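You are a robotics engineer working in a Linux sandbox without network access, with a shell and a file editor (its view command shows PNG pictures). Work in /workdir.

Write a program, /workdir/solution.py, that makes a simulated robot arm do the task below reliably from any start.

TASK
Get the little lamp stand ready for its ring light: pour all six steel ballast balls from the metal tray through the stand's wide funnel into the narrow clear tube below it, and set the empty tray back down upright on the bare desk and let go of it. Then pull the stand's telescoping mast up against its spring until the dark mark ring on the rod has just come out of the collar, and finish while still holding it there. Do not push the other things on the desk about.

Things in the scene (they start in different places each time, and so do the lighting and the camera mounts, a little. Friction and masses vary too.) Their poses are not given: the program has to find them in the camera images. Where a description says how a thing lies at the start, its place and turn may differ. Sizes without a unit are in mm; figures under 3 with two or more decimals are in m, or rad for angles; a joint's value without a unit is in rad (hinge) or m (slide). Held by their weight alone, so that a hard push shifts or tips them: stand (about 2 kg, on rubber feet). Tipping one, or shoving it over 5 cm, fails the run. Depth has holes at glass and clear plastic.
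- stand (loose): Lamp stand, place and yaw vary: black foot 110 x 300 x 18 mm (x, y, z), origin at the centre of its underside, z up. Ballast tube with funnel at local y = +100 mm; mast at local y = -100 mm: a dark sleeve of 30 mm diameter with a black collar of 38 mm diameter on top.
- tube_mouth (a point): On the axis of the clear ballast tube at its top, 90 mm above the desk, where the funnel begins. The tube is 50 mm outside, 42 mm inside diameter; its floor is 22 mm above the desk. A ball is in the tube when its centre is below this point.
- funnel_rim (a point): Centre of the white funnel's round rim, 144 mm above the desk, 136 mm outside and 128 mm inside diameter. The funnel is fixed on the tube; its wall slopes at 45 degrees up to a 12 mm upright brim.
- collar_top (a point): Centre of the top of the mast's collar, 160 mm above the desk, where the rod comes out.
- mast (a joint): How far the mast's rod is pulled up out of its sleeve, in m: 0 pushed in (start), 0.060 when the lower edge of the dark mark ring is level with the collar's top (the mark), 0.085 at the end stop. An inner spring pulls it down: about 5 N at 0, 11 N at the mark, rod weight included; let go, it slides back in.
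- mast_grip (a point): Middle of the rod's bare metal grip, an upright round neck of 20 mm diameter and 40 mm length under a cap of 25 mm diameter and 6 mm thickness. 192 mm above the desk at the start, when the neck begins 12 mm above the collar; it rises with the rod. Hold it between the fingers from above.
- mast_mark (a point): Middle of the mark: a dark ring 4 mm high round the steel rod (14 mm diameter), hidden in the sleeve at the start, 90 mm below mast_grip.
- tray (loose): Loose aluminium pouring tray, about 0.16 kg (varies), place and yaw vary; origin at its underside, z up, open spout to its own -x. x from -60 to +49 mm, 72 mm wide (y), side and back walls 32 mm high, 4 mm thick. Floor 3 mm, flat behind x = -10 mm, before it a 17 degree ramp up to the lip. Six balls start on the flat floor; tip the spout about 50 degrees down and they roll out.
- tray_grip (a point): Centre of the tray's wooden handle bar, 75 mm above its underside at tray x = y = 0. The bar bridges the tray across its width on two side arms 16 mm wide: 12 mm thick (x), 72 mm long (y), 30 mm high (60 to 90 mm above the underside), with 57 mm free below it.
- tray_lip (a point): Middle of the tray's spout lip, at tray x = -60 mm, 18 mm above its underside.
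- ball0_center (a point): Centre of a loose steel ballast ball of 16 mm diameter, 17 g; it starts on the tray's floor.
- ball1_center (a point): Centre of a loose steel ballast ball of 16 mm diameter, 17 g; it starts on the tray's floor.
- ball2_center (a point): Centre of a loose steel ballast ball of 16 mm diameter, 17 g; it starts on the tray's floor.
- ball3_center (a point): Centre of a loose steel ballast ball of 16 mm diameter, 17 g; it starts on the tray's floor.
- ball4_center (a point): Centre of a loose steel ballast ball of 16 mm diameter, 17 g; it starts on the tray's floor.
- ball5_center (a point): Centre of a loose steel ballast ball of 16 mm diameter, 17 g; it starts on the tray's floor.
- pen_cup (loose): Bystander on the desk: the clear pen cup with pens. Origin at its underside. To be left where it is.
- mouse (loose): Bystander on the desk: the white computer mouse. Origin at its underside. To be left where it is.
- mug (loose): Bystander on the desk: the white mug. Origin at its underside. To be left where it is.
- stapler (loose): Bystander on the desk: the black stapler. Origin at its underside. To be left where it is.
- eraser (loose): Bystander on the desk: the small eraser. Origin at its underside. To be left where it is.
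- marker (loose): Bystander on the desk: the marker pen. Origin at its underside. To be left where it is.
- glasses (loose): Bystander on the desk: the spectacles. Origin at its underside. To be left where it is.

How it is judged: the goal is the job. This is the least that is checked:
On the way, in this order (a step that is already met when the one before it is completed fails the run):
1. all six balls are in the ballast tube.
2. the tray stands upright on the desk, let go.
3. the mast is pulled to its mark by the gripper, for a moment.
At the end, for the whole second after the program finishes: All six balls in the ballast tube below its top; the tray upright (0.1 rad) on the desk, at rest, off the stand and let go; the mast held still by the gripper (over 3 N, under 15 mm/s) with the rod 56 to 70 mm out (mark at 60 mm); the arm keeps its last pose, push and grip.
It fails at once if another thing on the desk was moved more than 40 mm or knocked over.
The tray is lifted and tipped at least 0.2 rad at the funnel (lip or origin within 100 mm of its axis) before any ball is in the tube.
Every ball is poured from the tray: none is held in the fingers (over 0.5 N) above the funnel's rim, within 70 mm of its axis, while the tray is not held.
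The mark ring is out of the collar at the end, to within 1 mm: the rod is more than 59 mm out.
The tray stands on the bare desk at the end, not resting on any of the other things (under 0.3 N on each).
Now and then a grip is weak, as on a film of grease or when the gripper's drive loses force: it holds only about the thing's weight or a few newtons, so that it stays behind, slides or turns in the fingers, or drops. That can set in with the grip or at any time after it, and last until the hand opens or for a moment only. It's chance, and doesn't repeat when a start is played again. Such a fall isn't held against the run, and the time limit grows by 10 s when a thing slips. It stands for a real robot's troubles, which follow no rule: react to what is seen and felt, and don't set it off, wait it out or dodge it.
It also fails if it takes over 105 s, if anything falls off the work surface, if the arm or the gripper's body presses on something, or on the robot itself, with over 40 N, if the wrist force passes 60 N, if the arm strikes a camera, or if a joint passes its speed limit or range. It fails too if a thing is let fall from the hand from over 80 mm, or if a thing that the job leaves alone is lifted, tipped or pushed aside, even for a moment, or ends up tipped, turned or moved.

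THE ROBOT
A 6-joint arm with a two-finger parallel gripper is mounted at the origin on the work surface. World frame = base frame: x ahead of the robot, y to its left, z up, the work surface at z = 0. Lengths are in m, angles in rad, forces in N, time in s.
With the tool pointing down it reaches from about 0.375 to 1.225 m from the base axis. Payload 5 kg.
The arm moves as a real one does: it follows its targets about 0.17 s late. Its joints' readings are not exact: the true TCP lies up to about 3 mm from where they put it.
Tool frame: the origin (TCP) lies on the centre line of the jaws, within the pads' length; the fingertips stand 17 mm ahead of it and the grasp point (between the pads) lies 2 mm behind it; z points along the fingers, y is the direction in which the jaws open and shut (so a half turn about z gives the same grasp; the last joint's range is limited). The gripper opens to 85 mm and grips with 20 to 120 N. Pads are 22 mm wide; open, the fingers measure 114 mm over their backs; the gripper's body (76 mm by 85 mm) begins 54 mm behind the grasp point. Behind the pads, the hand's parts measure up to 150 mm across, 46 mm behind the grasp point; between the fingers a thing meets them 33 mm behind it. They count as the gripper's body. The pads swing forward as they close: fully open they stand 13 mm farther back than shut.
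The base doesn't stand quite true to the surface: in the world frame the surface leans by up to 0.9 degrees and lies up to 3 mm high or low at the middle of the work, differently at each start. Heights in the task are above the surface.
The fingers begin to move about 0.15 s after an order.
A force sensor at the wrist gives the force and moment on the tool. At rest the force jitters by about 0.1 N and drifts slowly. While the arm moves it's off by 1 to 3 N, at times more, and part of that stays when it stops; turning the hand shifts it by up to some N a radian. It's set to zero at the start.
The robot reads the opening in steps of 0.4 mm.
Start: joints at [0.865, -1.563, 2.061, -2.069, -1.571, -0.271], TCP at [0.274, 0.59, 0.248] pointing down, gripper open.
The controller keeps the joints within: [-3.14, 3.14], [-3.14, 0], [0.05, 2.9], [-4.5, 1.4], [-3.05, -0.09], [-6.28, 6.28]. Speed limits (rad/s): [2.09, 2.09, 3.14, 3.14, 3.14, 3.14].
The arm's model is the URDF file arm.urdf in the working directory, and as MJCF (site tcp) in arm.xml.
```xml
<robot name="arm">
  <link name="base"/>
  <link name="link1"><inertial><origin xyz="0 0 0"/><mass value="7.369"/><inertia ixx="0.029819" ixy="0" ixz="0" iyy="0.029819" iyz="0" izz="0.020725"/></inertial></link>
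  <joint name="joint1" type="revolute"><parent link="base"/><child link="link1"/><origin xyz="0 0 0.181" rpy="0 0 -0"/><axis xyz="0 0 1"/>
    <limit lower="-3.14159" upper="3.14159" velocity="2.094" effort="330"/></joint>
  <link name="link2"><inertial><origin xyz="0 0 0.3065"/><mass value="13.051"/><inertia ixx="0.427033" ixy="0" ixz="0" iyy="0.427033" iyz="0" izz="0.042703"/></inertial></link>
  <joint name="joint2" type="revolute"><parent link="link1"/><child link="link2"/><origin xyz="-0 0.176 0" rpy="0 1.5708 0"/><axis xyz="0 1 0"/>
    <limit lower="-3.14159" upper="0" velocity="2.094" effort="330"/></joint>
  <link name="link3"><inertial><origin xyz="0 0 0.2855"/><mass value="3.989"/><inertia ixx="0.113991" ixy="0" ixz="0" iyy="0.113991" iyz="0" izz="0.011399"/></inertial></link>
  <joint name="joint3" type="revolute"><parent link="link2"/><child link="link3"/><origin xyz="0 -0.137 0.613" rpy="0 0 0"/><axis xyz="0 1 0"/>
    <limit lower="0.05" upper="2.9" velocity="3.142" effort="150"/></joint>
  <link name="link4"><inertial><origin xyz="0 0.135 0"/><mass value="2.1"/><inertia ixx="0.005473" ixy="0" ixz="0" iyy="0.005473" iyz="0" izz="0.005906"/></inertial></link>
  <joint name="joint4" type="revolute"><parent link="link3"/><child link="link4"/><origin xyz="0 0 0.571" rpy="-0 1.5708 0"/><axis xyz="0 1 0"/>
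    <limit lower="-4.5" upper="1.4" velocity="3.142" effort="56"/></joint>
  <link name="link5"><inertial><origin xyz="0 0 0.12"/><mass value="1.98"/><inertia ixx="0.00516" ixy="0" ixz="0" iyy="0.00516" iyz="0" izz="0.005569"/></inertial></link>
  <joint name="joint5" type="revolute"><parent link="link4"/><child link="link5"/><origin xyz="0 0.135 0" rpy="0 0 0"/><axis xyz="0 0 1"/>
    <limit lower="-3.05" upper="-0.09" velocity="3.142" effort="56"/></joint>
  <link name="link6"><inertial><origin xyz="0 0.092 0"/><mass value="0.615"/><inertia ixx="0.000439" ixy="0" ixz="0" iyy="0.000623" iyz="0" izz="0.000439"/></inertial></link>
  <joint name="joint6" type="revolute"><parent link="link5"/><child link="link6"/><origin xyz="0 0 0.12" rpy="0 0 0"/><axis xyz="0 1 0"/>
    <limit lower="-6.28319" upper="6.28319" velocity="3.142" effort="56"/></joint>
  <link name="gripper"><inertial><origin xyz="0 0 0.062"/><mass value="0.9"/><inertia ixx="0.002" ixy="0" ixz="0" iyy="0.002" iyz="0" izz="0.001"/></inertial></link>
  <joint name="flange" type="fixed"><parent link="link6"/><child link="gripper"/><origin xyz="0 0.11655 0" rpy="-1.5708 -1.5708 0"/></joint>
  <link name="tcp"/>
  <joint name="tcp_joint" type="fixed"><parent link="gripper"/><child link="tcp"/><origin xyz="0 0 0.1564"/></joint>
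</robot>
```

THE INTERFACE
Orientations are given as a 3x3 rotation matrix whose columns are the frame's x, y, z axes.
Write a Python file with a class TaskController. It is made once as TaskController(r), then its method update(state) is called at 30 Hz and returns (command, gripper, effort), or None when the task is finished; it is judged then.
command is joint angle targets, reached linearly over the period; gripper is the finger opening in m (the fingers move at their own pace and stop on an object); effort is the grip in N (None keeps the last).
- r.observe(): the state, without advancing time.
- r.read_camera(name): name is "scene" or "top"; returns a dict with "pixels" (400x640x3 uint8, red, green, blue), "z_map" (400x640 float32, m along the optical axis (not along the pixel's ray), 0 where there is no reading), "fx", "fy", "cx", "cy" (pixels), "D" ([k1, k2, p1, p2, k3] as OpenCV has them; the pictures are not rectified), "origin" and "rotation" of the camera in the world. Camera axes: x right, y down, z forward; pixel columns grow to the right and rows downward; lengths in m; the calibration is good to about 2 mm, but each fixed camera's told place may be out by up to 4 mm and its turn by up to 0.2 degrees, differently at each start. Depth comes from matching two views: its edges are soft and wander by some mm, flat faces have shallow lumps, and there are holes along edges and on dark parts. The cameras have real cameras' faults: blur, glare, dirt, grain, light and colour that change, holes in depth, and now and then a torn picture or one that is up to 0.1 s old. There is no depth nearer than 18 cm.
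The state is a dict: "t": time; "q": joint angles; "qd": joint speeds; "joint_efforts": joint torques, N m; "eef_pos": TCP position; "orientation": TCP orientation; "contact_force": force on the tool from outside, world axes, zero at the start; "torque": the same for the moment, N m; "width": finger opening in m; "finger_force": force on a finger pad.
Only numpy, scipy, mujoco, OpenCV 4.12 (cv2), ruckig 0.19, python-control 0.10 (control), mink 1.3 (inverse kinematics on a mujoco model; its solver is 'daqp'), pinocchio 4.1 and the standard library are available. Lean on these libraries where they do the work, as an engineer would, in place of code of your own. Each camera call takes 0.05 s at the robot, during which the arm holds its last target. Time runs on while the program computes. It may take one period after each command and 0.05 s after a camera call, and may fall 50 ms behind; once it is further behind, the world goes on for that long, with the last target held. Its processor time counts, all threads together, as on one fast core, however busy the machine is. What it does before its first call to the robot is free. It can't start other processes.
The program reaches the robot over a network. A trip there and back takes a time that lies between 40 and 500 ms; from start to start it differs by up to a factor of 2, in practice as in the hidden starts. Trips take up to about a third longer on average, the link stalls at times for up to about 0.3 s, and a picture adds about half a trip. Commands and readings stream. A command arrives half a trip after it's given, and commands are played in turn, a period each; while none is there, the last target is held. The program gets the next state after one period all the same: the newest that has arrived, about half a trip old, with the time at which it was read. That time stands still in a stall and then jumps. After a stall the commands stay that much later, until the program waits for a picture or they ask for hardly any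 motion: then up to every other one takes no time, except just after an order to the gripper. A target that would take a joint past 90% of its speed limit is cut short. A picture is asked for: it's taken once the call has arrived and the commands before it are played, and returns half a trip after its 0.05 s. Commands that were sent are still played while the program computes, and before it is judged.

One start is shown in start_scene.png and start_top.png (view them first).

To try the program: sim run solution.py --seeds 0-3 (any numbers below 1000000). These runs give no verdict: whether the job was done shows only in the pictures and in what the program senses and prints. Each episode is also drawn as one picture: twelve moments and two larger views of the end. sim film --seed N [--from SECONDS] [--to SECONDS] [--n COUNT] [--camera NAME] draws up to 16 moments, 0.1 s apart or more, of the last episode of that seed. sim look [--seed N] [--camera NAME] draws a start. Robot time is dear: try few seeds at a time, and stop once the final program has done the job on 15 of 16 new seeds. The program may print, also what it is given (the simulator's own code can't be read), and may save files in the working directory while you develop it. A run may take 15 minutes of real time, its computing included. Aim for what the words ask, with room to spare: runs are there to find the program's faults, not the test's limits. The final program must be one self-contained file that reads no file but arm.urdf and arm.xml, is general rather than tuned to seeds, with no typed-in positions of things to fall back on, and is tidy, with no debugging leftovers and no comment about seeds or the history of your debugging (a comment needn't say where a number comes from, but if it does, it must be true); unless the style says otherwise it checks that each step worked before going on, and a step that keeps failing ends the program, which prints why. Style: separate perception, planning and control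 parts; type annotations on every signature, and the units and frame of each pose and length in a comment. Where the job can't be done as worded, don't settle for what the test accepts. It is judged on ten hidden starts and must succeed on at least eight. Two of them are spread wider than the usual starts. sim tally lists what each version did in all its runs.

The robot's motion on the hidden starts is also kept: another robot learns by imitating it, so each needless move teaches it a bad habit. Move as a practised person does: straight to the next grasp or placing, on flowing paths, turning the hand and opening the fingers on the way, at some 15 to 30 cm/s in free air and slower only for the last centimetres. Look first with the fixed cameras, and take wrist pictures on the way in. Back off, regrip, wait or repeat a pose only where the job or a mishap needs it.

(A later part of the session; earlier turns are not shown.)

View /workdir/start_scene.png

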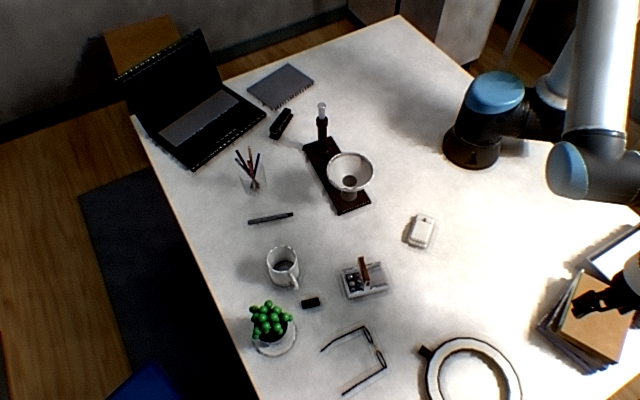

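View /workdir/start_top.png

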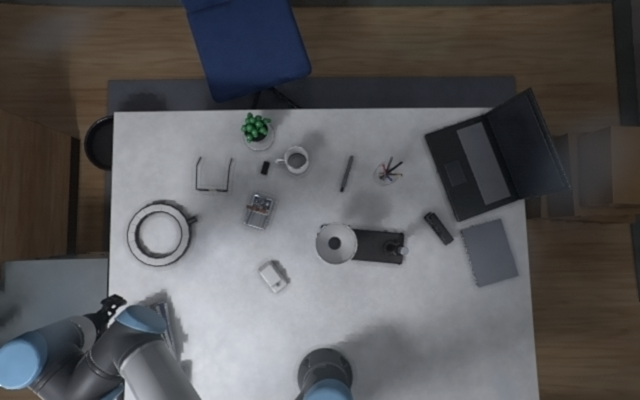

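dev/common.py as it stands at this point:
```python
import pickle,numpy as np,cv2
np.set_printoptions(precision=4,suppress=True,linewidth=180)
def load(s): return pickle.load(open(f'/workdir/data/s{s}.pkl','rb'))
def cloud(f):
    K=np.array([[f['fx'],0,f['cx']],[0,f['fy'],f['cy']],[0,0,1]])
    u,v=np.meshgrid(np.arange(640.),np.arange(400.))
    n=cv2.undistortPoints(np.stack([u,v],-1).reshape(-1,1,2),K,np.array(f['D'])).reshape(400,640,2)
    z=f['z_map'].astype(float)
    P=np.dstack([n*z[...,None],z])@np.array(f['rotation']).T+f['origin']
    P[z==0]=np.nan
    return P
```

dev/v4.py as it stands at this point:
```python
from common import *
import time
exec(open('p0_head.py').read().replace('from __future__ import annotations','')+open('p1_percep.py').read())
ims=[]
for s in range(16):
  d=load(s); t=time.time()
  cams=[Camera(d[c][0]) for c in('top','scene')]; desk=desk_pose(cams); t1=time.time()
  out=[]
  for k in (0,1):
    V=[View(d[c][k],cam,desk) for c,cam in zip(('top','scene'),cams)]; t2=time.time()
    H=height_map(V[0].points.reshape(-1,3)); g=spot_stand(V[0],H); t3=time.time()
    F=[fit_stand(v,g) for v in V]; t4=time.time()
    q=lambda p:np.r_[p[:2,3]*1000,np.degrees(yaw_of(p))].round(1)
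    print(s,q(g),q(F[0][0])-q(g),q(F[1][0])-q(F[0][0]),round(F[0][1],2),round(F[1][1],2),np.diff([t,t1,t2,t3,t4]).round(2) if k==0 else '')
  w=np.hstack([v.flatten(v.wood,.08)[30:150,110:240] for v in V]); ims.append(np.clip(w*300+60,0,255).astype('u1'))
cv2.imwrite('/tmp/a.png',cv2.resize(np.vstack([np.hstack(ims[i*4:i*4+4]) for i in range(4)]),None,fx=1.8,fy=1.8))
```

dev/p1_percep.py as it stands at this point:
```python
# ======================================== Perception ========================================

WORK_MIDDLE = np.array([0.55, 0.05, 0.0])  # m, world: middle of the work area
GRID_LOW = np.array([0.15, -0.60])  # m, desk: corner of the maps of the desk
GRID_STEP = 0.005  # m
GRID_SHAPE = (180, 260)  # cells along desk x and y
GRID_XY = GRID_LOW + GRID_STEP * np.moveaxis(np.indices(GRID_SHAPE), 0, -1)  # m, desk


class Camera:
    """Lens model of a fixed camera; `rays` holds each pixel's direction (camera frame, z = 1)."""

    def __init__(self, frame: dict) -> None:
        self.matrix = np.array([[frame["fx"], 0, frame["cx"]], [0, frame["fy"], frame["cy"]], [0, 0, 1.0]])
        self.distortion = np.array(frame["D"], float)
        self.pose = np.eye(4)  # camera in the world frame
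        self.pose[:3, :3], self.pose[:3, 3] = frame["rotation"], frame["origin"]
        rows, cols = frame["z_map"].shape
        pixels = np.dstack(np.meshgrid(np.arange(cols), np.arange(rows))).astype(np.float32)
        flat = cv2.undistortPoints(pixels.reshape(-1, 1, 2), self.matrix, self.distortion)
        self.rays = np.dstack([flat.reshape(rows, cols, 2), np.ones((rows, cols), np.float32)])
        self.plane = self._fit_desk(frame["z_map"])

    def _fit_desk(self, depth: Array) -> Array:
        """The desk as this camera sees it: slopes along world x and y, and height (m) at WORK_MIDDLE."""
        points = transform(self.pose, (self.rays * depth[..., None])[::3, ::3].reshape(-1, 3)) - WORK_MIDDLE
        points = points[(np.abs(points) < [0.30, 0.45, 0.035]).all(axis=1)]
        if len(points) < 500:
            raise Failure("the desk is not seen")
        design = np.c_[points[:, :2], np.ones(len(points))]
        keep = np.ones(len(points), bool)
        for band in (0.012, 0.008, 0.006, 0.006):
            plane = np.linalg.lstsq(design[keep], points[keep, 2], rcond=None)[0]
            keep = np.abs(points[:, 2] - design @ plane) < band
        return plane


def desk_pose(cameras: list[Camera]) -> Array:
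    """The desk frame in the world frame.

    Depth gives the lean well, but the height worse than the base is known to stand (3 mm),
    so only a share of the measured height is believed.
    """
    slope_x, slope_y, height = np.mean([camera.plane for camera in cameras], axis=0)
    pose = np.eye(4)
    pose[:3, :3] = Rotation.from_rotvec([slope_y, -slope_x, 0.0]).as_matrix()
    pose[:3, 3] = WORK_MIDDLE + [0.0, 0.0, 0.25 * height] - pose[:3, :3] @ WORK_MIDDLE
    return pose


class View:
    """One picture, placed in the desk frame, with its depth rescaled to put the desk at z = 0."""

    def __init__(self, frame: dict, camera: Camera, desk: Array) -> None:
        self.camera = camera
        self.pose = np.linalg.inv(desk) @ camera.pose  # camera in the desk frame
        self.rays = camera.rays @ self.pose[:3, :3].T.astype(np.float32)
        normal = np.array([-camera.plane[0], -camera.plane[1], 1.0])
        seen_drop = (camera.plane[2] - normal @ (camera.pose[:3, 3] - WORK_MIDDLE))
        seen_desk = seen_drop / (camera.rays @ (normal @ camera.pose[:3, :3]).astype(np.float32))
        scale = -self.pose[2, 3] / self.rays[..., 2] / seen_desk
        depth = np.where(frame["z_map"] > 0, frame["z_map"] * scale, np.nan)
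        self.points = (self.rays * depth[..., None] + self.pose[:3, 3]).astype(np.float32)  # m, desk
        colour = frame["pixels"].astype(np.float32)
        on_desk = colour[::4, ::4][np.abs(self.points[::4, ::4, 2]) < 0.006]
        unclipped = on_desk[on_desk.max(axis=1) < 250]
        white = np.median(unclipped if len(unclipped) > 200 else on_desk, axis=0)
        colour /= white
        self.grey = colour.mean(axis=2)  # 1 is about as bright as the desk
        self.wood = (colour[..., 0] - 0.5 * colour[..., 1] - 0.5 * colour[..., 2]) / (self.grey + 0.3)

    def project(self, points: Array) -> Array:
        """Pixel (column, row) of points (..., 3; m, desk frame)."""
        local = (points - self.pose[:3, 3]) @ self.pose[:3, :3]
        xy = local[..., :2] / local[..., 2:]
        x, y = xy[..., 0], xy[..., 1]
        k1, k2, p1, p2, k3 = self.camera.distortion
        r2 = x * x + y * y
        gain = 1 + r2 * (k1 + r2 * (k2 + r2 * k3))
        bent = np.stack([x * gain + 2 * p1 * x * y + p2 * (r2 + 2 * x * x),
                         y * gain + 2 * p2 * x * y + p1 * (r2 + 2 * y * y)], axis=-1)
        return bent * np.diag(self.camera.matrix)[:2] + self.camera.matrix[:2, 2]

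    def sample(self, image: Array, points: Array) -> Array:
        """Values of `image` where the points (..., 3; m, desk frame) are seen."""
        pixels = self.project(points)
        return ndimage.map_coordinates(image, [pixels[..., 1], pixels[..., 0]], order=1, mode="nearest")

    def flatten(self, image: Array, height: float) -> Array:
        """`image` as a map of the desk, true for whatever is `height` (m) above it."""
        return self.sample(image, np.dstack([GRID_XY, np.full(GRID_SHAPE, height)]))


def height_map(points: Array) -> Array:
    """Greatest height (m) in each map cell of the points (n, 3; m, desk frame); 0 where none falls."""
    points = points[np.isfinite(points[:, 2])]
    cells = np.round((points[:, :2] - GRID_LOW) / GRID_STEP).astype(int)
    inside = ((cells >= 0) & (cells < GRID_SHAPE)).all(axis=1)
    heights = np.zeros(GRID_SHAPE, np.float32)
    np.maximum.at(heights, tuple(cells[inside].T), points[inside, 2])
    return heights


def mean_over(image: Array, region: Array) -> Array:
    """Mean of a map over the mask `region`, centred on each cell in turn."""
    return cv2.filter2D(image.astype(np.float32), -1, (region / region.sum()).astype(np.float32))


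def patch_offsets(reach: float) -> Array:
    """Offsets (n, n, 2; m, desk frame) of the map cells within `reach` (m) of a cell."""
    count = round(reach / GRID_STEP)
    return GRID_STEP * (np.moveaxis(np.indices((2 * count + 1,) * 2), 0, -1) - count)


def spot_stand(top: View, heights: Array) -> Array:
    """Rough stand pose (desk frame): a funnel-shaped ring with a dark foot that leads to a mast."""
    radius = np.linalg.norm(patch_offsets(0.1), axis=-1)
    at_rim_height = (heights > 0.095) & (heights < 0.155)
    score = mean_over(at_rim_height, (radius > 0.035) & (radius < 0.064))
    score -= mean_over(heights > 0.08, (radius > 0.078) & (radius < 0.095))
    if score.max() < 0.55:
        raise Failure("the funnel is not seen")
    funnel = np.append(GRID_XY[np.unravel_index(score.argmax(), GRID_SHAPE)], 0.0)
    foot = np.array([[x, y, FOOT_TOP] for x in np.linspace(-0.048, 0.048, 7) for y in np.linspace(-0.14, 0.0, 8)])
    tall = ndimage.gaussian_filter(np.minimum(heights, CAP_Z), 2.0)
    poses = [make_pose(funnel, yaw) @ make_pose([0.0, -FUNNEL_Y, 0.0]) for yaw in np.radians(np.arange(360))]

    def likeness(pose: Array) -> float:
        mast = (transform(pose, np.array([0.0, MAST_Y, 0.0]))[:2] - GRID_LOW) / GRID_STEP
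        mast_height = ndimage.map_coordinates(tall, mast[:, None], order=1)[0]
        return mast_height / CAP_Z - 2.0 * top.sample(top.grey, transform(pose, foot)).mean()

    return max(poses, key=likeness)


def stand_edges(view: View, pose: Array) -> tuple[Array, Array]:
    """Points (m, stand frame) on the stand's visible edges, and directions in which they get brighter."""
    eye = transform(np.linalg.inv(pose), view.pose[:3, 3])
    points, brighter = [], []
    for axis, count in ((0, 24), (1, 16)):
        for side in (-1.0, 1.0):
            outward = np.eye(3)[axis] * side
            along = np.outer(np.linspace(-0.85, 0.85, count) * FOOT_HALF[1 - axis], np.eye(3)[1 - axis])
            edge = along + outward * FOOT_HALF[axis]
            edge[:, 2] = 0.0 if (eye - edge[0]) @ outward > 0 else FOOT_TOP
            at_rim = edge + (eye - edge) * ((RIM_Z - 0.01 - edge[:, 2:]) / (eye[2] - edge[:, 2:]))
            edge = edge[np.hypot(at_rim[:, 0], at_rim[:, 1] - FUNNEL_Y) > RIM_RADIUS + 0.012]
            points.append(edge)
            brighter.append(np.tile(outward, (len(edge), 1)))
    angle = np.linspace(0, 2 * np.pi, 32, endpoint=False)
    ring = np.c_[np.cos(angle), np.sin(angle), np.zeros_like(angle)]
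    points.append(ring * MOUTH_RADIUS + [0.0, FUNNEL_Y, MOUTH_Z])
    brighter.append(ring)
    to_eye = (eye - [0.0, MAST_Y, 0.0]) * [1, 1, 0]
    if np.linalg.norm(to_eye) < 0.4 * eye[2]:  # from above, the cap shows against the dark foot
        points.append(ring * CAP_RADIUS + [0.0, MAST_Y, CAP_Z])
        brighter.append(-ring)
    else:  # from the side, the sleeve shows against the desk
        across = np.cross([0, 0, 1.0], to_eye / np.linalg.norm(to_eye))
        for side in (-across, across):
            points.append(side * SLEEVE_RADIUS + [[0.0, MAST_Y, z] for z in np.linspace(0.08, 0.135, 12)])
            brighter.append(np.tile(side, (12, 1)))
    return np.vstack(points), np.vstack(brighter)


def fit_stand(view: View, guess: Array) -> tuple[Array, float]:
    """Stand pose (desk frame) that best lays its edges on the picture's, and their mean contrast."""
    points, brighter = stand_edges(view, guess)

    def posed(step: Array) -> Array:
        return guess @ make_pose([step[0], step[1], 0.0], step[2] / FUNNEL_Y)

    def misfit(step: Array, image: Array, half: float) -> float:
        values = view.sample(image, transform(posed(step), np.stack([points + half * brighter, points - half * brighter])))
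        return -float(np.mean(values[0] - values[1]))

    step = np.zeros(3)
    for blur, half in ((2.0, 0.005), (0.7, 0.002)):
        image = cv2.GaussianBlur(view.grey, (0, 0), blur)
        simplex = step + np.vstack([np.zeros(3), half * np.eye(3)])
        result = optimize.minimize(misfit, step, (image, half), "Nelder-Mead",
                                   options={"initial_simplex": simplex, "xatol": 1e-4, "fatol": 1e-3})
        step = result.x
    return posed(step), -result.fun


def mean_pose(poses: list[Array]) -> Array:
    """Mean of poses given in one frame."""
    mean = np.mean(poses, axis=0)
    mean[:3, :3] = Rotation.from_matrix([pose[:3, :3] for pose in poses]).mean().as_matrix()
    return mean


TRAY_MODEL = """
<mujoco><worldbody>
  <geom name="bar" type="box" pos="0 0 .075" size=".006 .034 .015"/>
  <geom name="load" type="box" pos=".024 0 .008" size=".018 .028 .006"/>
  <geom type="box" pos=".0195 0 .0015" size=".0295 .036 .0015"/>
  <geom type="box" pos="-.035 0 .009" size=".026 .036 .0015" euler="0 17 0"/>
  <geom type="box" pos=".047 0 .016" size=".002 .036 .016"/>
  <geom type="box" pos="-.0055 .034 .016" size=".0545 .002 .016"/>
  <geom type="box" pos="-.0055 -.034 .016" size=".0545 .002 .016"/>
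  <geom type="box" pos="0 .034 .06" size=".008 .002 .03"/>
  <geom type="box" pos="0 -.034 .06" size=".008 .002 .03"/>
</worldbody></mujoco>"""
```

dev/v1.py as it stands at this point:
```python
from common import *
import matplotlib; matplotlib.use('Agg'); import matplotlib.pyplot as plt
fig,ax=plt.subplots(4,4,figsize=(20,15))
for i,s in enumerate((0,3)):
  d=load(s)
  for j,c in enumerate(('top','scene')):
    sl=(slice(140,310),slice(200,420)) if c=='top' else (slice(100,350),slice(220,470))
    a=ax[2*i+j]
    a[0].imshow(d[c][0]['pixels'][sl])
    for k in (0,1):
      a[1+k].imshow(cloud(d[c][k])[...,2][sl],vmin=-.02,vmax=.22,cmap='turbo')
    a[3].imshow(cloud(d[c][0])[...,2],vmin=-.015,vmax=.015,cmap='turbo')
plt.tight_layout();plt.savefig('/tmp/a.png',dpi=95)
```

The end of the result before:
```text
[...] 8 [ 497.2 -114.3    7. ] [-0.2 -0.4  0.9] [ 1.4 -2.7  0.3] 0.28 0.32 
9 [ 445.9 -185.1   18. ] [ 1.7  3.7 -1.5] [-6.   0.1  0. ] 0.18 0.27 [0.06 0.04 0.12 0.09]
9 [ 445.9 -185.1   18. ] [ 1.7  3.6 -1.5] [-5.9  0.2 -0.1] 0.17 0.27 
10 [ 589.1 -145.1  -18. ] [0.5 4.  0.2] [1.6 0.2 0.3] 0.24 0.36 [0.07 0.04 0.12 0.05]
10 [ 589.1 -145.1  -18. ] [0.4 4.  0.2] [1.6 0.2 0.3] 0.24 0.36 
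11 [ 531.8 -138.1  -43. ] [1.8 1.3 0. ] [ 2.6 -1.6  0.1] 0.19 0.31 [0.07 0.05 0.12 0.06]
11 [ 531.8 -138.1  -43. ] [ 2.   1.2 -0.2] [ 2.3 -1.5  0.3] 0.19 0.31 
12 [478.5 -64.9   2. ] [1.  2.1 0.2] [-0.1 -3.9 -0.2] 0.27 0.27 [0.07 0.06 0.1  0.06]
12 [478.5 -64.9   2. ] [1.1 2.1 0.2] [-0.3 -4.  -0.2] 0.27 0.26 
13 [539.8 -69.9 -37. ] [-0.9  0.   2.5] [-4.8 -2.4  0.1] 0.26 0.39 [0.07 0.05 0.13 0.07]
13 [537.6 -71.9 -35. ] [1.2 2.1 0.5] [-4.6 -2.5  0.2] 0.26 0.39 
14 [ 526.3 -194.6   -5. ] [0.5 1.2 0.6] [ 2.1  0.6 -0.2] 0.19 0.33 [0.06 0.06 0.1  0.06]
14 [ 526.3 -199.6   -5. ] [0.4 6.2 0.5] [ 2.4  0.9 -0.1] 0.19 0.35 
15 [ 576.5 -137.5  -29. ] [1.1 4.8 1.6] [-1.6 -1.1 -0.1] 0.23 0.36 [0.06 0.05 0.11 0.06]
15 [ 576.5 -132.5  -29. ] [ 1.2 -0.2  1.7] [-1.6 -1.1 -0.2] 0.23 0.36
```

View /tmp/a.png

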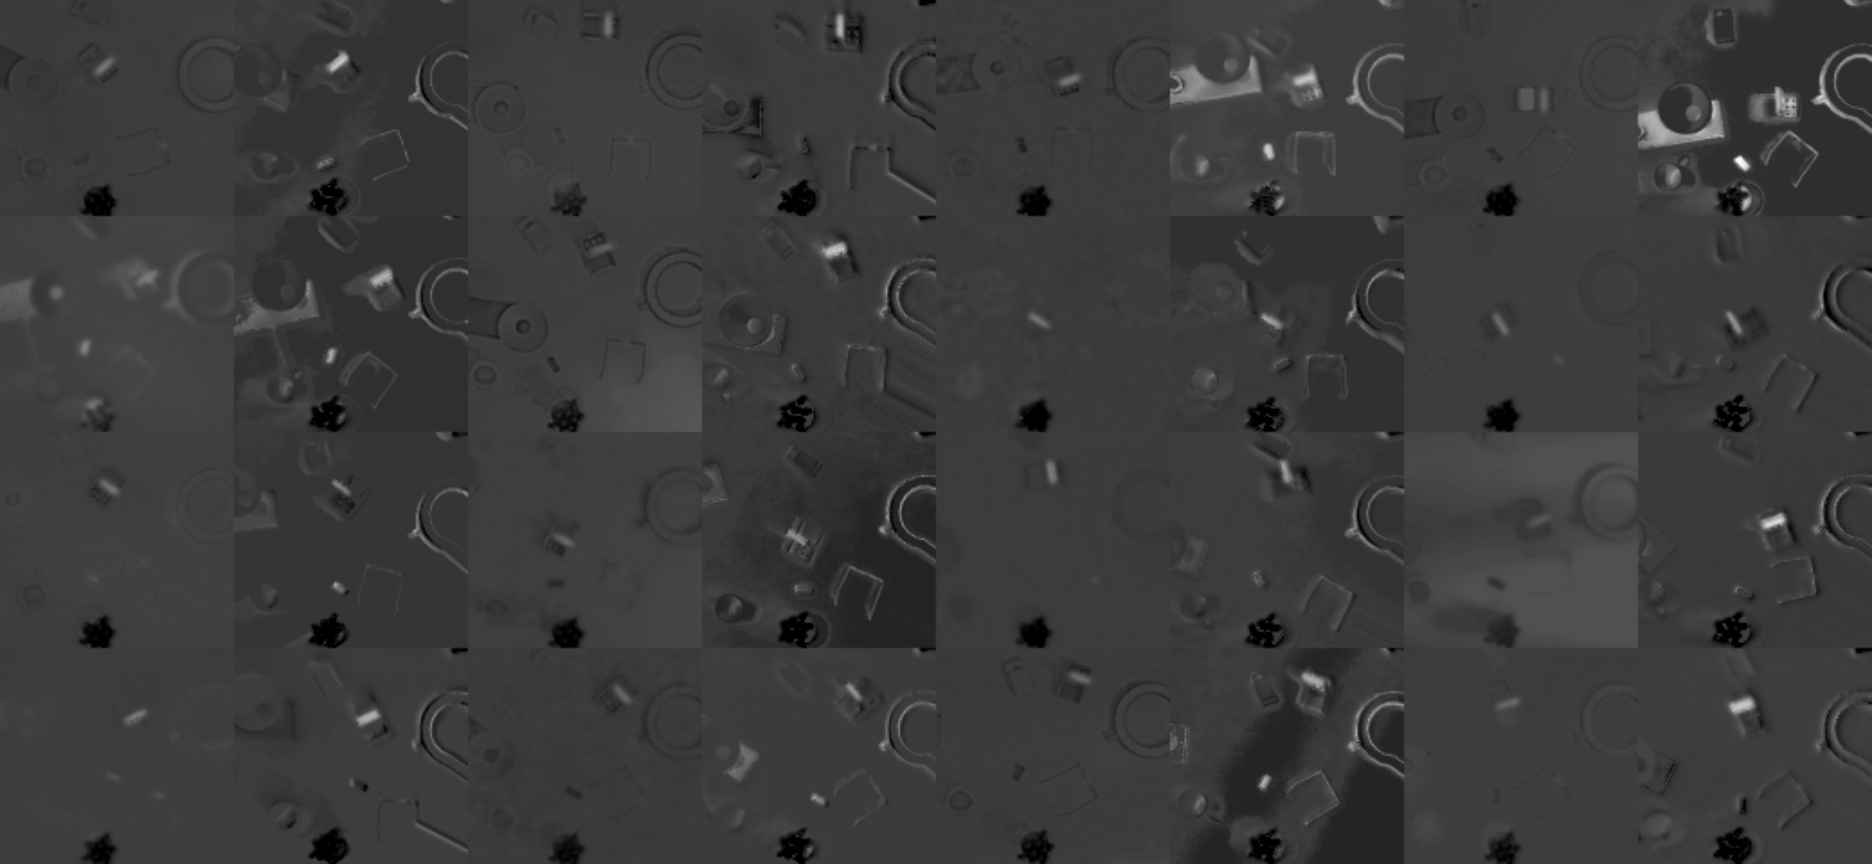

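```bash
cd /workdir/dev; python - <<'E'
s=open('p1_percep.py').read()
s=s.replace("self.wood = (colour[..., 0] - 0.5 * colour[..., 1] - 0.5 * colour[..., 2]) / (self.grey + 0.3)","self.red = colour[..., 0] - colour[..., 1]")
s+='''


class TrayRenderer:
    """Draws the tray's depth and the outline of its wooden bar, by casting rays at a model of it."""

    def __init__(self) -> None:
        self.model = mujoco.MjModel.from_xml_string(TRAY_MODEL)
        self.data = mujoco.MjData(self.model)
        mujoco.mj_forward(self.model, self.data)

    def cast(self, pose: Array, eye: Array, rays: Array) -> tuple[Array, Array]:
        """Distances to the tray at `pose`, in lengths of `rays` (inf: missed), and where the bar is hit.

        `pose`, `eye` (m) and `rays` (rows, columns, 3) are in the desk frame.
        """
        local = np.ascontiguousarray(rays.reshape(-1, 3) @ pose[:3, :3], dtype=float)
        geoms, distance = np.empty(len(local), np.int32), np.empty(len(local))
        mujoco.mj_multiRay(self.model, self.data, (eye - pose[:3, 3]) @ pose[:3, :3], local.ravel(),
                           None, 1, -1, geoms, distance, None, len(local), 10.0)
        distance[geoms < 0] = np.inf
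        return distance.reshape(rays.shape[:2]), (geoms == self.model.geom("bar").id).reshape(rays.shape[:2])


class TrayWindow:
    """The part of a picture round the tray, to be compared with drawings of the tray."""

    def __init__(self, view: View, guess: Array, renderer: TrayRenderer) -> None:
        self.renderer = renderer
        self.eye = view.pose[:3, 3]
        corners = [[x, y, z] for x in (-0.07, 0.07) for y in (-0.046, 0.046) for z in (0.0, TRAY_WALL)]
        corners += [[x, y, BAR_TOP] for x in (-0.02, 0.02) for y in (-0.046, 0.046)]
        pixels = view.project(transform(guess, np.array(corners)))
        low = np.maximum(pixels.min(axis=0).astype(int) - 1, 0)
        high = pixels.max(axis=0).astype(int) + 3
        crop = (slice(low[1], high[1]), slice(low[0], high[0]))
        self.height = view.points[crop][..., 2]
        if min(self.height.shape) < 10:
            raise Failure("the tray is out of the picture")
        self.rays = cv2.resize(view.rays[crop], None, fx=2, fy=2, interpolation=cv2.INTER_LINEAR)
        inside = np.zeros(self.height.shape, np.uint8)
        cv2.fillConvexPoly(inside, cv2.convexHull(np.round(pixels - low).astype(np.int32)), 1)
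        self.inside = inside > 0
        self.measured = self.inside & np.isfinite(self.height)
        self.red = cv2.GaussianBlur(view.red[crop], (0, 0), 0.7)[self.inside]
        self.grey = cv2.GaussianBlur(view.grey[crop], (0, 0), 0.7)[self.inside]

    def residuals(self, pose: Array) -> tuple[Array, Array]:
        """Misfit of the tray at `pose` (desk frame): in height (m), and in colour (shares of its spread)."""
        distance, bar = self.renderer.cast(pose, self.eye, self.rays)
        height = np.maximum(self.eye[2] + distance * self.rays[..., 2], 0.0)

        def soften(image: Array, blur: float) -> Array:
            small = cv2.resize(image.astype(np.float32), self.height.shape[::-1], interpolation=cv2.INTER_AREA)
            return cv2.GaussianBlur(small, (0, 0), blur)

        design = np.c_[soften(bar, 1.1)[self.inside], self.grey, np.ones_like(self.grey)]
        colour = self.red - design @ np.linalg.lstsq(design, self.red, rcond=None)[0]
        return (soften(height, DEPTH_BLUR) - self.height)[self.measured], colour / self.red.std()


DEPTH_BLUR = 1.5  # pixels


def spot_tray(views: list[View], heights: Array) -> Array:
    """Rough pose (desk frame) of the tray standing on the desk, up to a half turn: a red, free-standing bar."""
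    redness = [view.flatten(view.red, BAR_Z + 0.005) for view in views]
    redness = [red - cv2.blur(red, (13, 13)) for red in redness]
    raised = np.clip((heights - 0.03) / 0.035, 0.0, 1.0)
    too_high = heights > BAR_TOP + 0.015
    offsets = patch_offsets(0.07)
    best, best_score = None, 0.0
    for yaw in np.radians(np.arange(0, 180, 10)):
        x, y = np.abs(offsets @ [np.cos(yaw), np.sin(yaw)]), np.abs(offsets @ [-np.sin(yaw), np.cos(yaw)])
        bar = (x < 0.006) & (y < 0.033)
        body = (x > 0.022) & (x < 0.05) & (y < 0.036)
        ridge = mean_over(raised - 2.0 * too_high, bar) - mean_over(raised, body)
        score = np.maximum(ridge, 0.0) * mean_over(sum(redness), bar)
        cell = np.unravel_index(score.argmax(), GRID_SHAPE)
        if score[cell] > best_score:
            best, best_score = make_pose([*GRID_XY[cell], 0.0], yaw), score[cell]
    if best is None:
        raise Failure("the tray is not seen")
    return best, best_score


def fit_tray(windows: list[TrayWindow], posed: Callable[[Array], Array], steps: Array) -> tuple[Array, float]:
    """The pose (desk frame) out of the family `posed` that fits best, and its misfit.

    `steps` holds, for each parameter of `posed`, a change that shifts the tray by about half a pixel.
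    """
    def residuals(scaled: Array) -> Array:
        parts = [window.residuals(posed(scaled * steps)) for window in windows]
        return np.concatenate([np.r_[height / 0.008, colour / 0.5] for height, colour in parts])

    def jacobian(scaled: Array) -> Array:
        return np.array([residuals(scaled + 0.5 * unit) - residuals(scaled - 0.5 * unit) for unit in np.eye(len(steps))]).T

    result = optimize.least_squares(residuals, np.zeros(len(steps)), jacobian, loss="soft_l1", method="dogbox", x_scale=4.0, ftol=3e-3, max_nfev=6)
    return posed(result.x * steps), result.cost / len(result.fun)
'''
open('p1_percep.py','w').write(s)
E
cat > v5.py <<'E'
from common import *
import time
exec(open('p0_head.py').read()+open('p1_percep.py').read())
ims=[];R=TrayRenderer()
q=lambda p:np.r_[p[:2,3]*1000,np.degrees(yaw_of(p))].round(1)
for s in range(16):
  d=load(s)
  cams=[Camera(d[c][0]) for c in('top','scene')]; desk=desk_pose(cams)
  for k in (0,1):
    V=[View(d[c][k],cam,desk) for c,cam in zip(('top','scene'),cams)]
    H=height_map(V[0].points.reshape(-1,3)); g=spot_stand(V[0],H)
    F=[fit_stand(v,g)[0] for v in V]; S=mean_pose(F)
    for v,f in zip(V,F):
        sh=S[:3,3]-f[:3,3]; v.pose[:3,3]+=sh; v.points+=sh
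    t=time.time()
    H=height_map(np.vstack([v.points.reshape(-1,3) for v in V]))
    g,sc=spot_tray(V,H);t1=time.time()
    W=[TrayWindow(v,g,R) for v in V]
    res=[]
    for fl in (0,np.pi):
        res.append(fit_tray(W,lambda p:g@make_pose([p[0],p[1],0],p[2]+fl),np.array([.002,.002,.05])))
    t2=time.time()
    res.sort(key=lambda r:r[1]); b=res[0][0]
    sep=[fit_tray([w],lambda p:b@make_pose([p[0],p[1],0],p[2]),np.array([.002,.002,.05]))[0] for w in W]
    print(s,q(g),round(sc,3),q(b),round(res[0][1],3),round(res[1][1],3),*[q(np.linalg.inv(b)@x) for x in sep],np.diff([t,t1,t2]).round(2))
  t=[]
  for v,c in zip(V,('top','scene')):
    u,w=v.project(b[:3,3]+[0,0,.04]).round().astype(int); r=30
    im=cv2.resize(d[c][1]['pixels'][w-r:w+r,u-r:u+r],(240,240),interpolation=cv2.INTER_CUBIC)
    for L in ([[-.06,.036,.032],[.049,.036,.032],[.049,-.036,.032],[-.06,-.036,.032]],[[.006,.036,.09],[.006,-.036,.09],[-.006,-.036,.09],[-.006,.036,.09],[.006,.036,.09]]):
        cv2.polylines(im,[((v.project(transform(b,np.array(L)))-[u-r,w-r]+.5)*4-.5).round().astype('i4')],False,(0,255,0))
    t.append(im)
  ims.append(np.hstack(t))
cv2.imwrite('/tmp/a.png',np.vstack([np.hstack(ims[i*4:i*4+4]) for i in range(4)])[...,::-1])
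E
python -c "import mujoco;print(mujoco.__version__,mujoco.mj_multiRay.__doc__)"; OMP_NUM_THREADS=1 python v5.py
```

View /tmp/a.png

```text
3.10.0 mj_multiRay(m: mujoco._structs.MjModel, d: mujoco._structs.MjData, pnt: typing.Annotated[numpy.typing.NDArray[numpy.float64], "[3, 1]"], vec: typing.Annotated[numpy.typing.NDArray[numpy.float64], "[m, 1]"], geomgroup: typing.Annotated[numpy.typing.NDArray[numpy.uint8], "[6, 1]"] | None, flg_static: bool, bodyexclude: typing.SupportsInt | typing.SupportsIndex, geomid: typing.Annotated[numpy.typing.NDArray[numpy.int32], "[m, 1]", "flags.writeable"], dist: typing.Annotated[numpy.typing.NDArray[numpy.float64], "[m, 1]", "flags.writeable"], normal: typing.Annotated[numpy.typing.NDArray[numpy.float64], "[m, 1]", "flags.writeable"] | None, nray: typing.SupportsInt | typing.SupportsIndex, cutoff: typing.SupportsFloat | typing.SupportsIndex) -> None

Intersect multiple rays emanating from a single point, compute normals if given. Similar semantics to mj_ray, but vec, normal and dist are arrays. Geoms further than cutoff are ignored.

0 [475. 240.  40.] 0.274 [475.5 236.7  40.3] 0.168 0.229 [ 0.1 -2.8 -2.5] [-0.3  0.8  0.6] [0.42 0.41]
0 [475. 235.  40.] 0.253 [474.9 236.5  41.2] 0.158 0.208 [-0.1 -0.8 -0.5] [0. 0. 0.] [0.35 0.37]
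1 [370. 335.  90.] 0.192 [370.6 333.8  86. ] 0.252 0.283 [-0.2  1.4  4.4] [-0.  -0.7 -1.5] [0.34 0.39]
1 [370. 335.  90.] 0.192 [369.9 334.4  87.1] 0.249 0.288 [-1.1  2.   1.3] [ 0.5 -1.3 -0.4] [0.32 0.39]
2 [520. 315.  20.] 0.201 [518.  319.9  17. ] 0.193 0.243 [-0.2 -1.   0. ] [ 0.3  0.6 -0.6] [0.29 0.39]
2 [520. 320.  20.] 0.208 [517.9 319.3  17. ] 0.189 0.241 [ 0.3 -1.  -1.7] [-0.2  0.1  0.6] [0.29 0.33]
3 [575. 340.  90.] 0.205 [577.1 337.1  91.2] 0.175 0.218 [-0.1 -0.   2.2] [ 0.   0.  -0.1] [0.29 0.37]
3 [570. 335.  90.] 0.194 [576.5 336.5  91.4] 0.178 0.23 [-0.3 -1.1 -1.1] [0.1 0.6 0.4] [0.28 0.52]
4 [465. 360.  30.] 0.2 [ 466.6  356.9 -151.7] 0.162 0.223 [-1.3  2.7 -1.5] [ 0.9 -0.4  1.7] [0.28 0.33]
4 [465. 365.  30.] 0.195 [ 467.2  357.2 -152.3] 0.158 0.214 [-1.3  0.4 -2.7] [ 0.9 -0.1  2.2] [0.32 0.61]
5 [390. 315.  20.] 0.17 [ 390.1  318.8 -159.3] 0.262 0.322 [0.3 2.3 0.8] [-0.2 -1.1 -0.3] [0.3 0.4]
5 [390. 320.  20.] 0.16 [ 389.   319.7 -160.7] 0.241 0.303 [0.5 1.2 0.9] [-0.2 -0.5  0. ] [0.37 0.47]
6 [590. 235. 150.] 0.152 [589.9 234.9 -32.4] 0.186 0.212 [-0.4  0.1 -4.5] [ 0. -0.  0.] [0.32 0.42]
6 [590. 235. 150.] 0.159 [589.4 234.1 -31.9] 0.183 0.219 [-0.3  0.1 -2.2] [ 0. -0.  0.] [0.31 0.38]
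7 [595. 215. 120.] 0.176 [596.  216.8 -58. ] 0.196 0.232 [ 0.4 -2.8 -0. ] [-0.2  1.1 -0. ] [0.32 0.48]
7 [595. 215. 120.] 0.177 [596.1 216.6 -59.1] 0.188 0.236 [ 0.9 -1.6  0.4] [-0.6  1.1  0.6] [0.33 0.46]
8 [450. 245. 140.] 0.192 [452.6 250.5 -36.4] 0.237 0.271 [-0.9 -0.9  1.3] [ 0.7  1.6 -1.2] [0.3 0.5]
8 [450. 245. 140.] 0.185 [452.9 251.2 -37.3] 0.253 0.279 [-1.9 -2.1  1.5] [ 0.9  1.  -0.4] [0.32 0.46]
9 [595. 215. 150.] 0.162 [593.8 215.8 -26.8] 0.234 0.26 [ 2.7 -2.1 -2.6] [-1.2  0.1  0.3] [0.38 0.5 ]
9 [595. 215. 150.] 0.157 [593.5 215.8 -27.1] 0.243 0.272 [ 2.6 -2.4 -0. ] [-1.1  1.1  0.2] [0.35 0.47]
10 [410. 270. 100.] 0.234 [410.7 270.1 101.3] 0.212 0.253 [-1.1  0.2  0.8] [ 0.6 -0.4  0.1] [0.33 0.46]
10 [410. 270. 100.] 0.241 [410.5 269.2 101.9] 0.218 0.249 [-1.6 -0.7  0.7] [0.6 0.2 0. ] [0.43 0.58]
11 [545. 325.  20.] 0.203 [ 545.1  326.  -158.4] 0.191 0.235 [0.6 0.7 0.1] [-0.2 -0.2 -0. ] [0.34 0.36]
11 [545. 325.  20.] 0.188 [ 544.7  324.9 -158.6] 0.151 0.191 [ 0.8  0.8 -0. ] [-0.2 -0.2  0.3] [0.32 0.33]
12 [490. 320.  20.] 0.216 [488.3 321.1  25.5] 0.157 0.17 [-0.7 -0.8  0.4] [ 0.2  0.2 -0.6] [0.35 0.4 ]
12 [490. 320.  20.] 0.216 [488.9 321.2  25.4] 0.141 0.166 [-0.6 -0.3  1. ] [ 0.2  0.1 -0.6] [0.32 0.36]
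13 [425. 375. 130.] 0.158 [424.6 374.1 -48.9] 0.262 0.307 [-0.  0. -0.] [-0.  0. -0.] [0.31 0.36]
13 [425. 375. 130.] 0.155 [423.4 374.3 -50.5] 0.274 0.313 [ 0.1 -0.3  0.9] [-0.  0. -0.] [0.34 0.35]
14 [385. 350. 160.] 0.156 [383.8 348.9 161.5] 0.222 0.278 [0.7 1.  0.6] [-0.6 -0.4 -0.7] [0.31 0.37]
14 [385. 350. 160.] 0.173 [383.5 349.1 162. ] 0.22 0.271 [ 0.9 -0.4  1.9] [-0.4  0.2 -0.5] [0.29 0.47]
15 [455. 235.  20.] 0.183 [ 455.2  237.2 -160.7] 0.232 0.289 [1.6 0.3 0.2] [-1.2 -0.3 -0.4] [0.36 0.47]
15 [455. 235.  20.] 0.185 [ 455.5  236.5 -160.6] 0.27 0.331 [ 2.8 -0.5 -0.5] [-2.   0.1 -0.3] [0.32 0.44]
```

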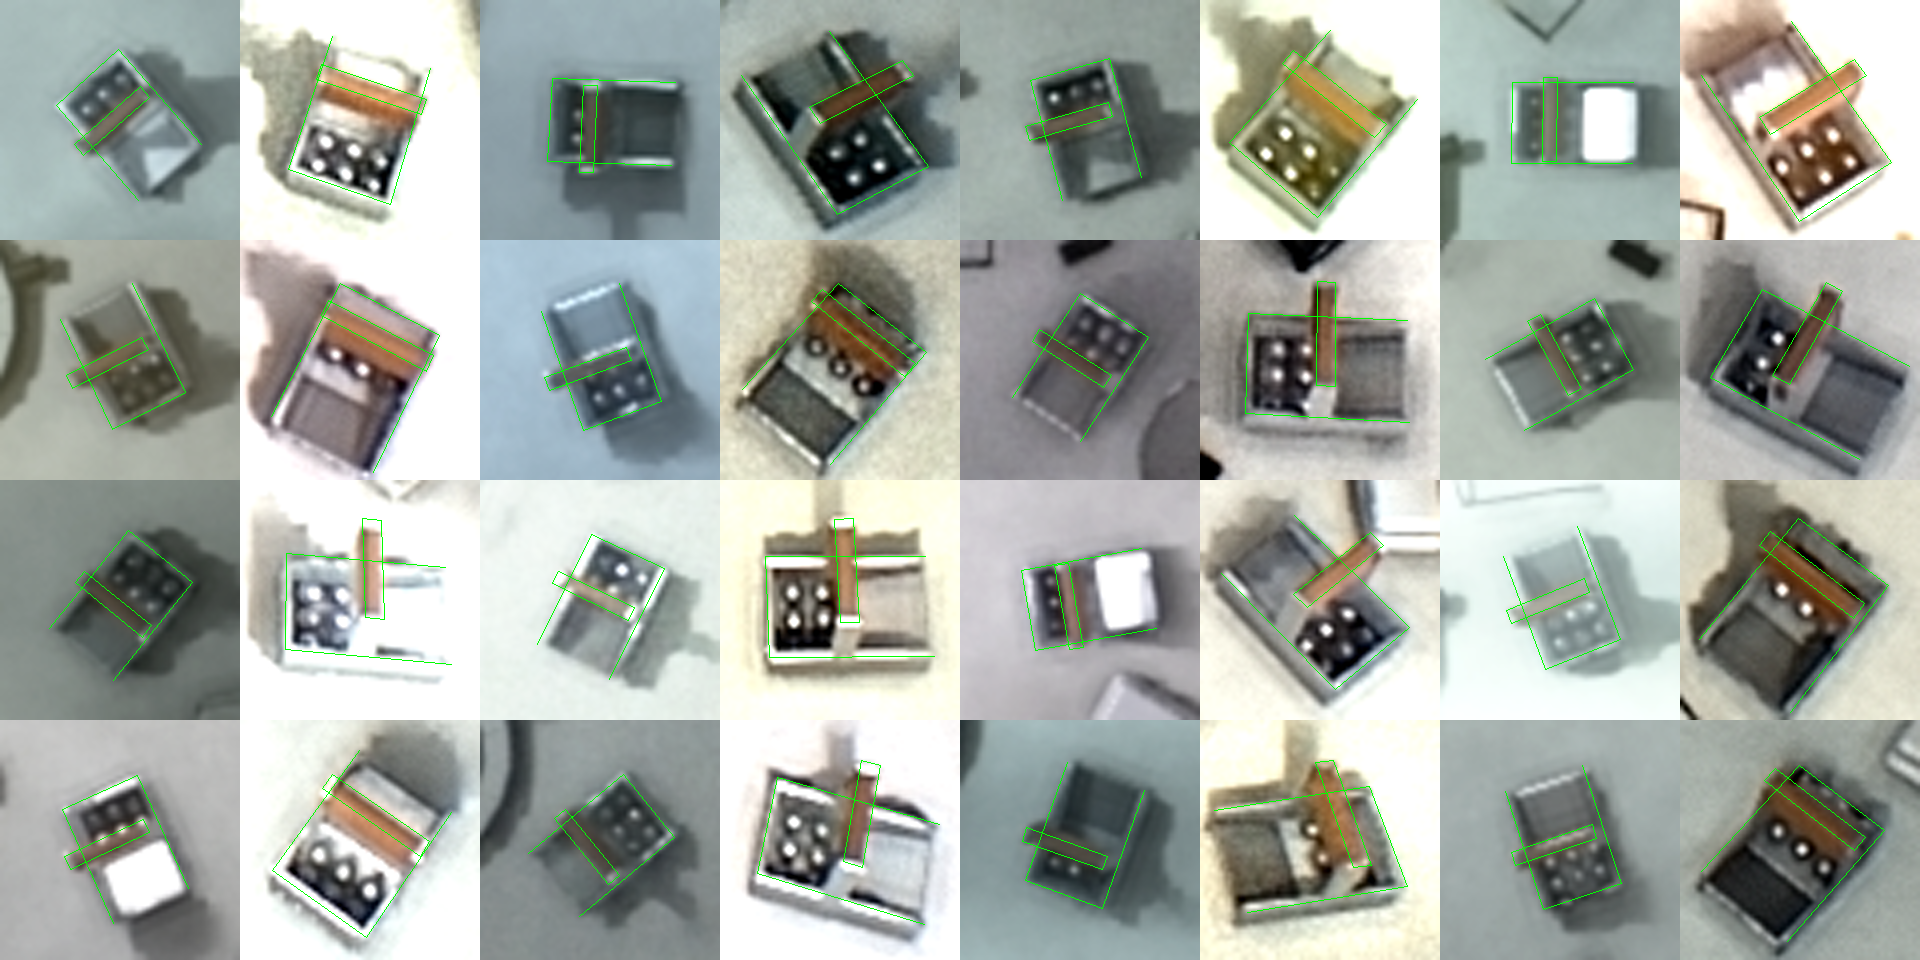

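```bash
cd /workdir/dev; cat > v6.py <<'E'
from common import *
import time
exec(open('p0_head.py').read()+open('p1_percep.py').read())
R=TrayRenderer(); D=[]
for s in range(16):
  d=load(s)
  cams=[Camera(d[c][0]) for c in('top','scene')]; desk=desk_pose(cams)
  for k in (0,1):
    V=[View(d[c][k],cam,desk) for c,cam in zip(('top','scene'),cams)]
    H=height_map(V[0].points.reshape(-1,3)); g=spot_stand(V[0],H)
    F=[fit_stand(v,g)[0] for v in V]; S=mean_pose(F)
    for v,f in zip(V,F):
        sh=S[:3,3]-f[:3,3]; v.pose[:3,3]+=sh; v.points+=sh
    H=height_map(np.vstack([v.points.reshape(-1,3) for v in V]))
    g,sc=spot_tray(V,H)
    W=[TrayWindow(v,g,R) for v in V]
    res=[fit_tray(W,lambda p:g@make_pose([p[0],p[1],0],p[2]+fl),np.array([.002,.002,.05])) for fl in(0,np.pi)]
    b=min(res,key=lambda r:r[1])[0]; D.append((V,W,b,S,desk))
pickle.dump([(b,S,desk) for V,W,b,S,desk in D[::2]],open('../data/truth.pkl','wb'))
fl=make_pose([0,0,0],np.pi)
for DEPTH_BLUR in (1,1.3,1.6,2,2.5):
    c=np.array([[[np.mean(np.minimum(w.residuals(p)[0]**2,.012**2))*1e6 for p in(b,b@fl)] for w in W] for V,W,b,*_ in D])
    m=c[...,1]-c[...,0]
    print(DEPTH_BLUR,c[...,0].mean(0),m.mean(0),m.std(0),m.sum(1).min())
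DEPTH_BLUR=1.5
import matplotlib; matplotlib.use('Agg'); import matplotlib.pyplot as plt
fig,ax=plt.subplots(4,6,figsize=(18,12))
for i,j in enumerate((0,6,24,18)):
    V,W,b,*_=D[j]
    for n,w in enumerate(W):
        r=np.full(w.height.shape,np.nan); r[w.measured]=w.residuals(b)[0]
        ax[i,3*n].imshow(w.height,vmin=0,vmax=.09,cmap='turbo');ax[i,3*n+1].imshow(w.height+r,vmin=0,vmax=.09,cmap='turbo');ax[i,3*n+2].imshow(r,vmin=-.02,vmax=.02,cmap='bwr')
plt.tight_layout();plt.savefig('/tmp/a.png',dpi=80)
for V,W,b,*_ in D[::2]:
    o=[]
    for v in V:
        t=[]
        for p in (b,b@fl):
            x,y=np.meshgrid(np.linspace(.014,.04,10),np.linspace(-.022,.022,16))
            P=transform(p,np.dstack([x,y,0*x+.013]))
            vis=~R.cast(p,v.pose[:3,3],P-v.pose[:3,3])[1]
            L=np.abs(cv2.GaussianBlur(v.grey,(0,0),.8)-cv2.GaussianBlur(v.grey,(0,0),1.8))
            t.append(np.median(v.sample(L,P)[vis]) if vis.sum()>20 else np.nan)
        o.append(np.log(t[0]/t[1]))
    print(np.round(o,2))
E
OMP_NUM_THREADS=1 python v6.py
```

View /tmp/a.png

```text
1 [29.7206 26.0112] [10.5978 15.0995] [4.844  6.2067] 7.146488
1.3 [26.6619 22.5782] [10.2975 15.0101] [4.9075 6.0953] 7.0828056
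1.6 [26.9987 21.1482] [ 9.5139 14.4491] [4.9741 5.6585] 6.375046
2 [31.3857 22.498 ] [ 8.0911 13.1429] [4.8405 4.9988] 4.8143444
2.5 [37.5357 28.0425] [ 6.384  11.0746] [4.4006 4.336 ] 4.5620575
[0.37  nan]
[1.64 0.79]
[1.1 nan]
[0.86 0.53]
[0.66  nan]
[1.52 1.32]
[1.83 1.75]
[1.68 1.99]
[1.18 1.5 ]
[1.18 0.88]
[0.87 1.35]
[1.3  2.01]
[1.25  nan]
[0.97 1.15]
[1.07 1.25]
[1.24  nan]
```

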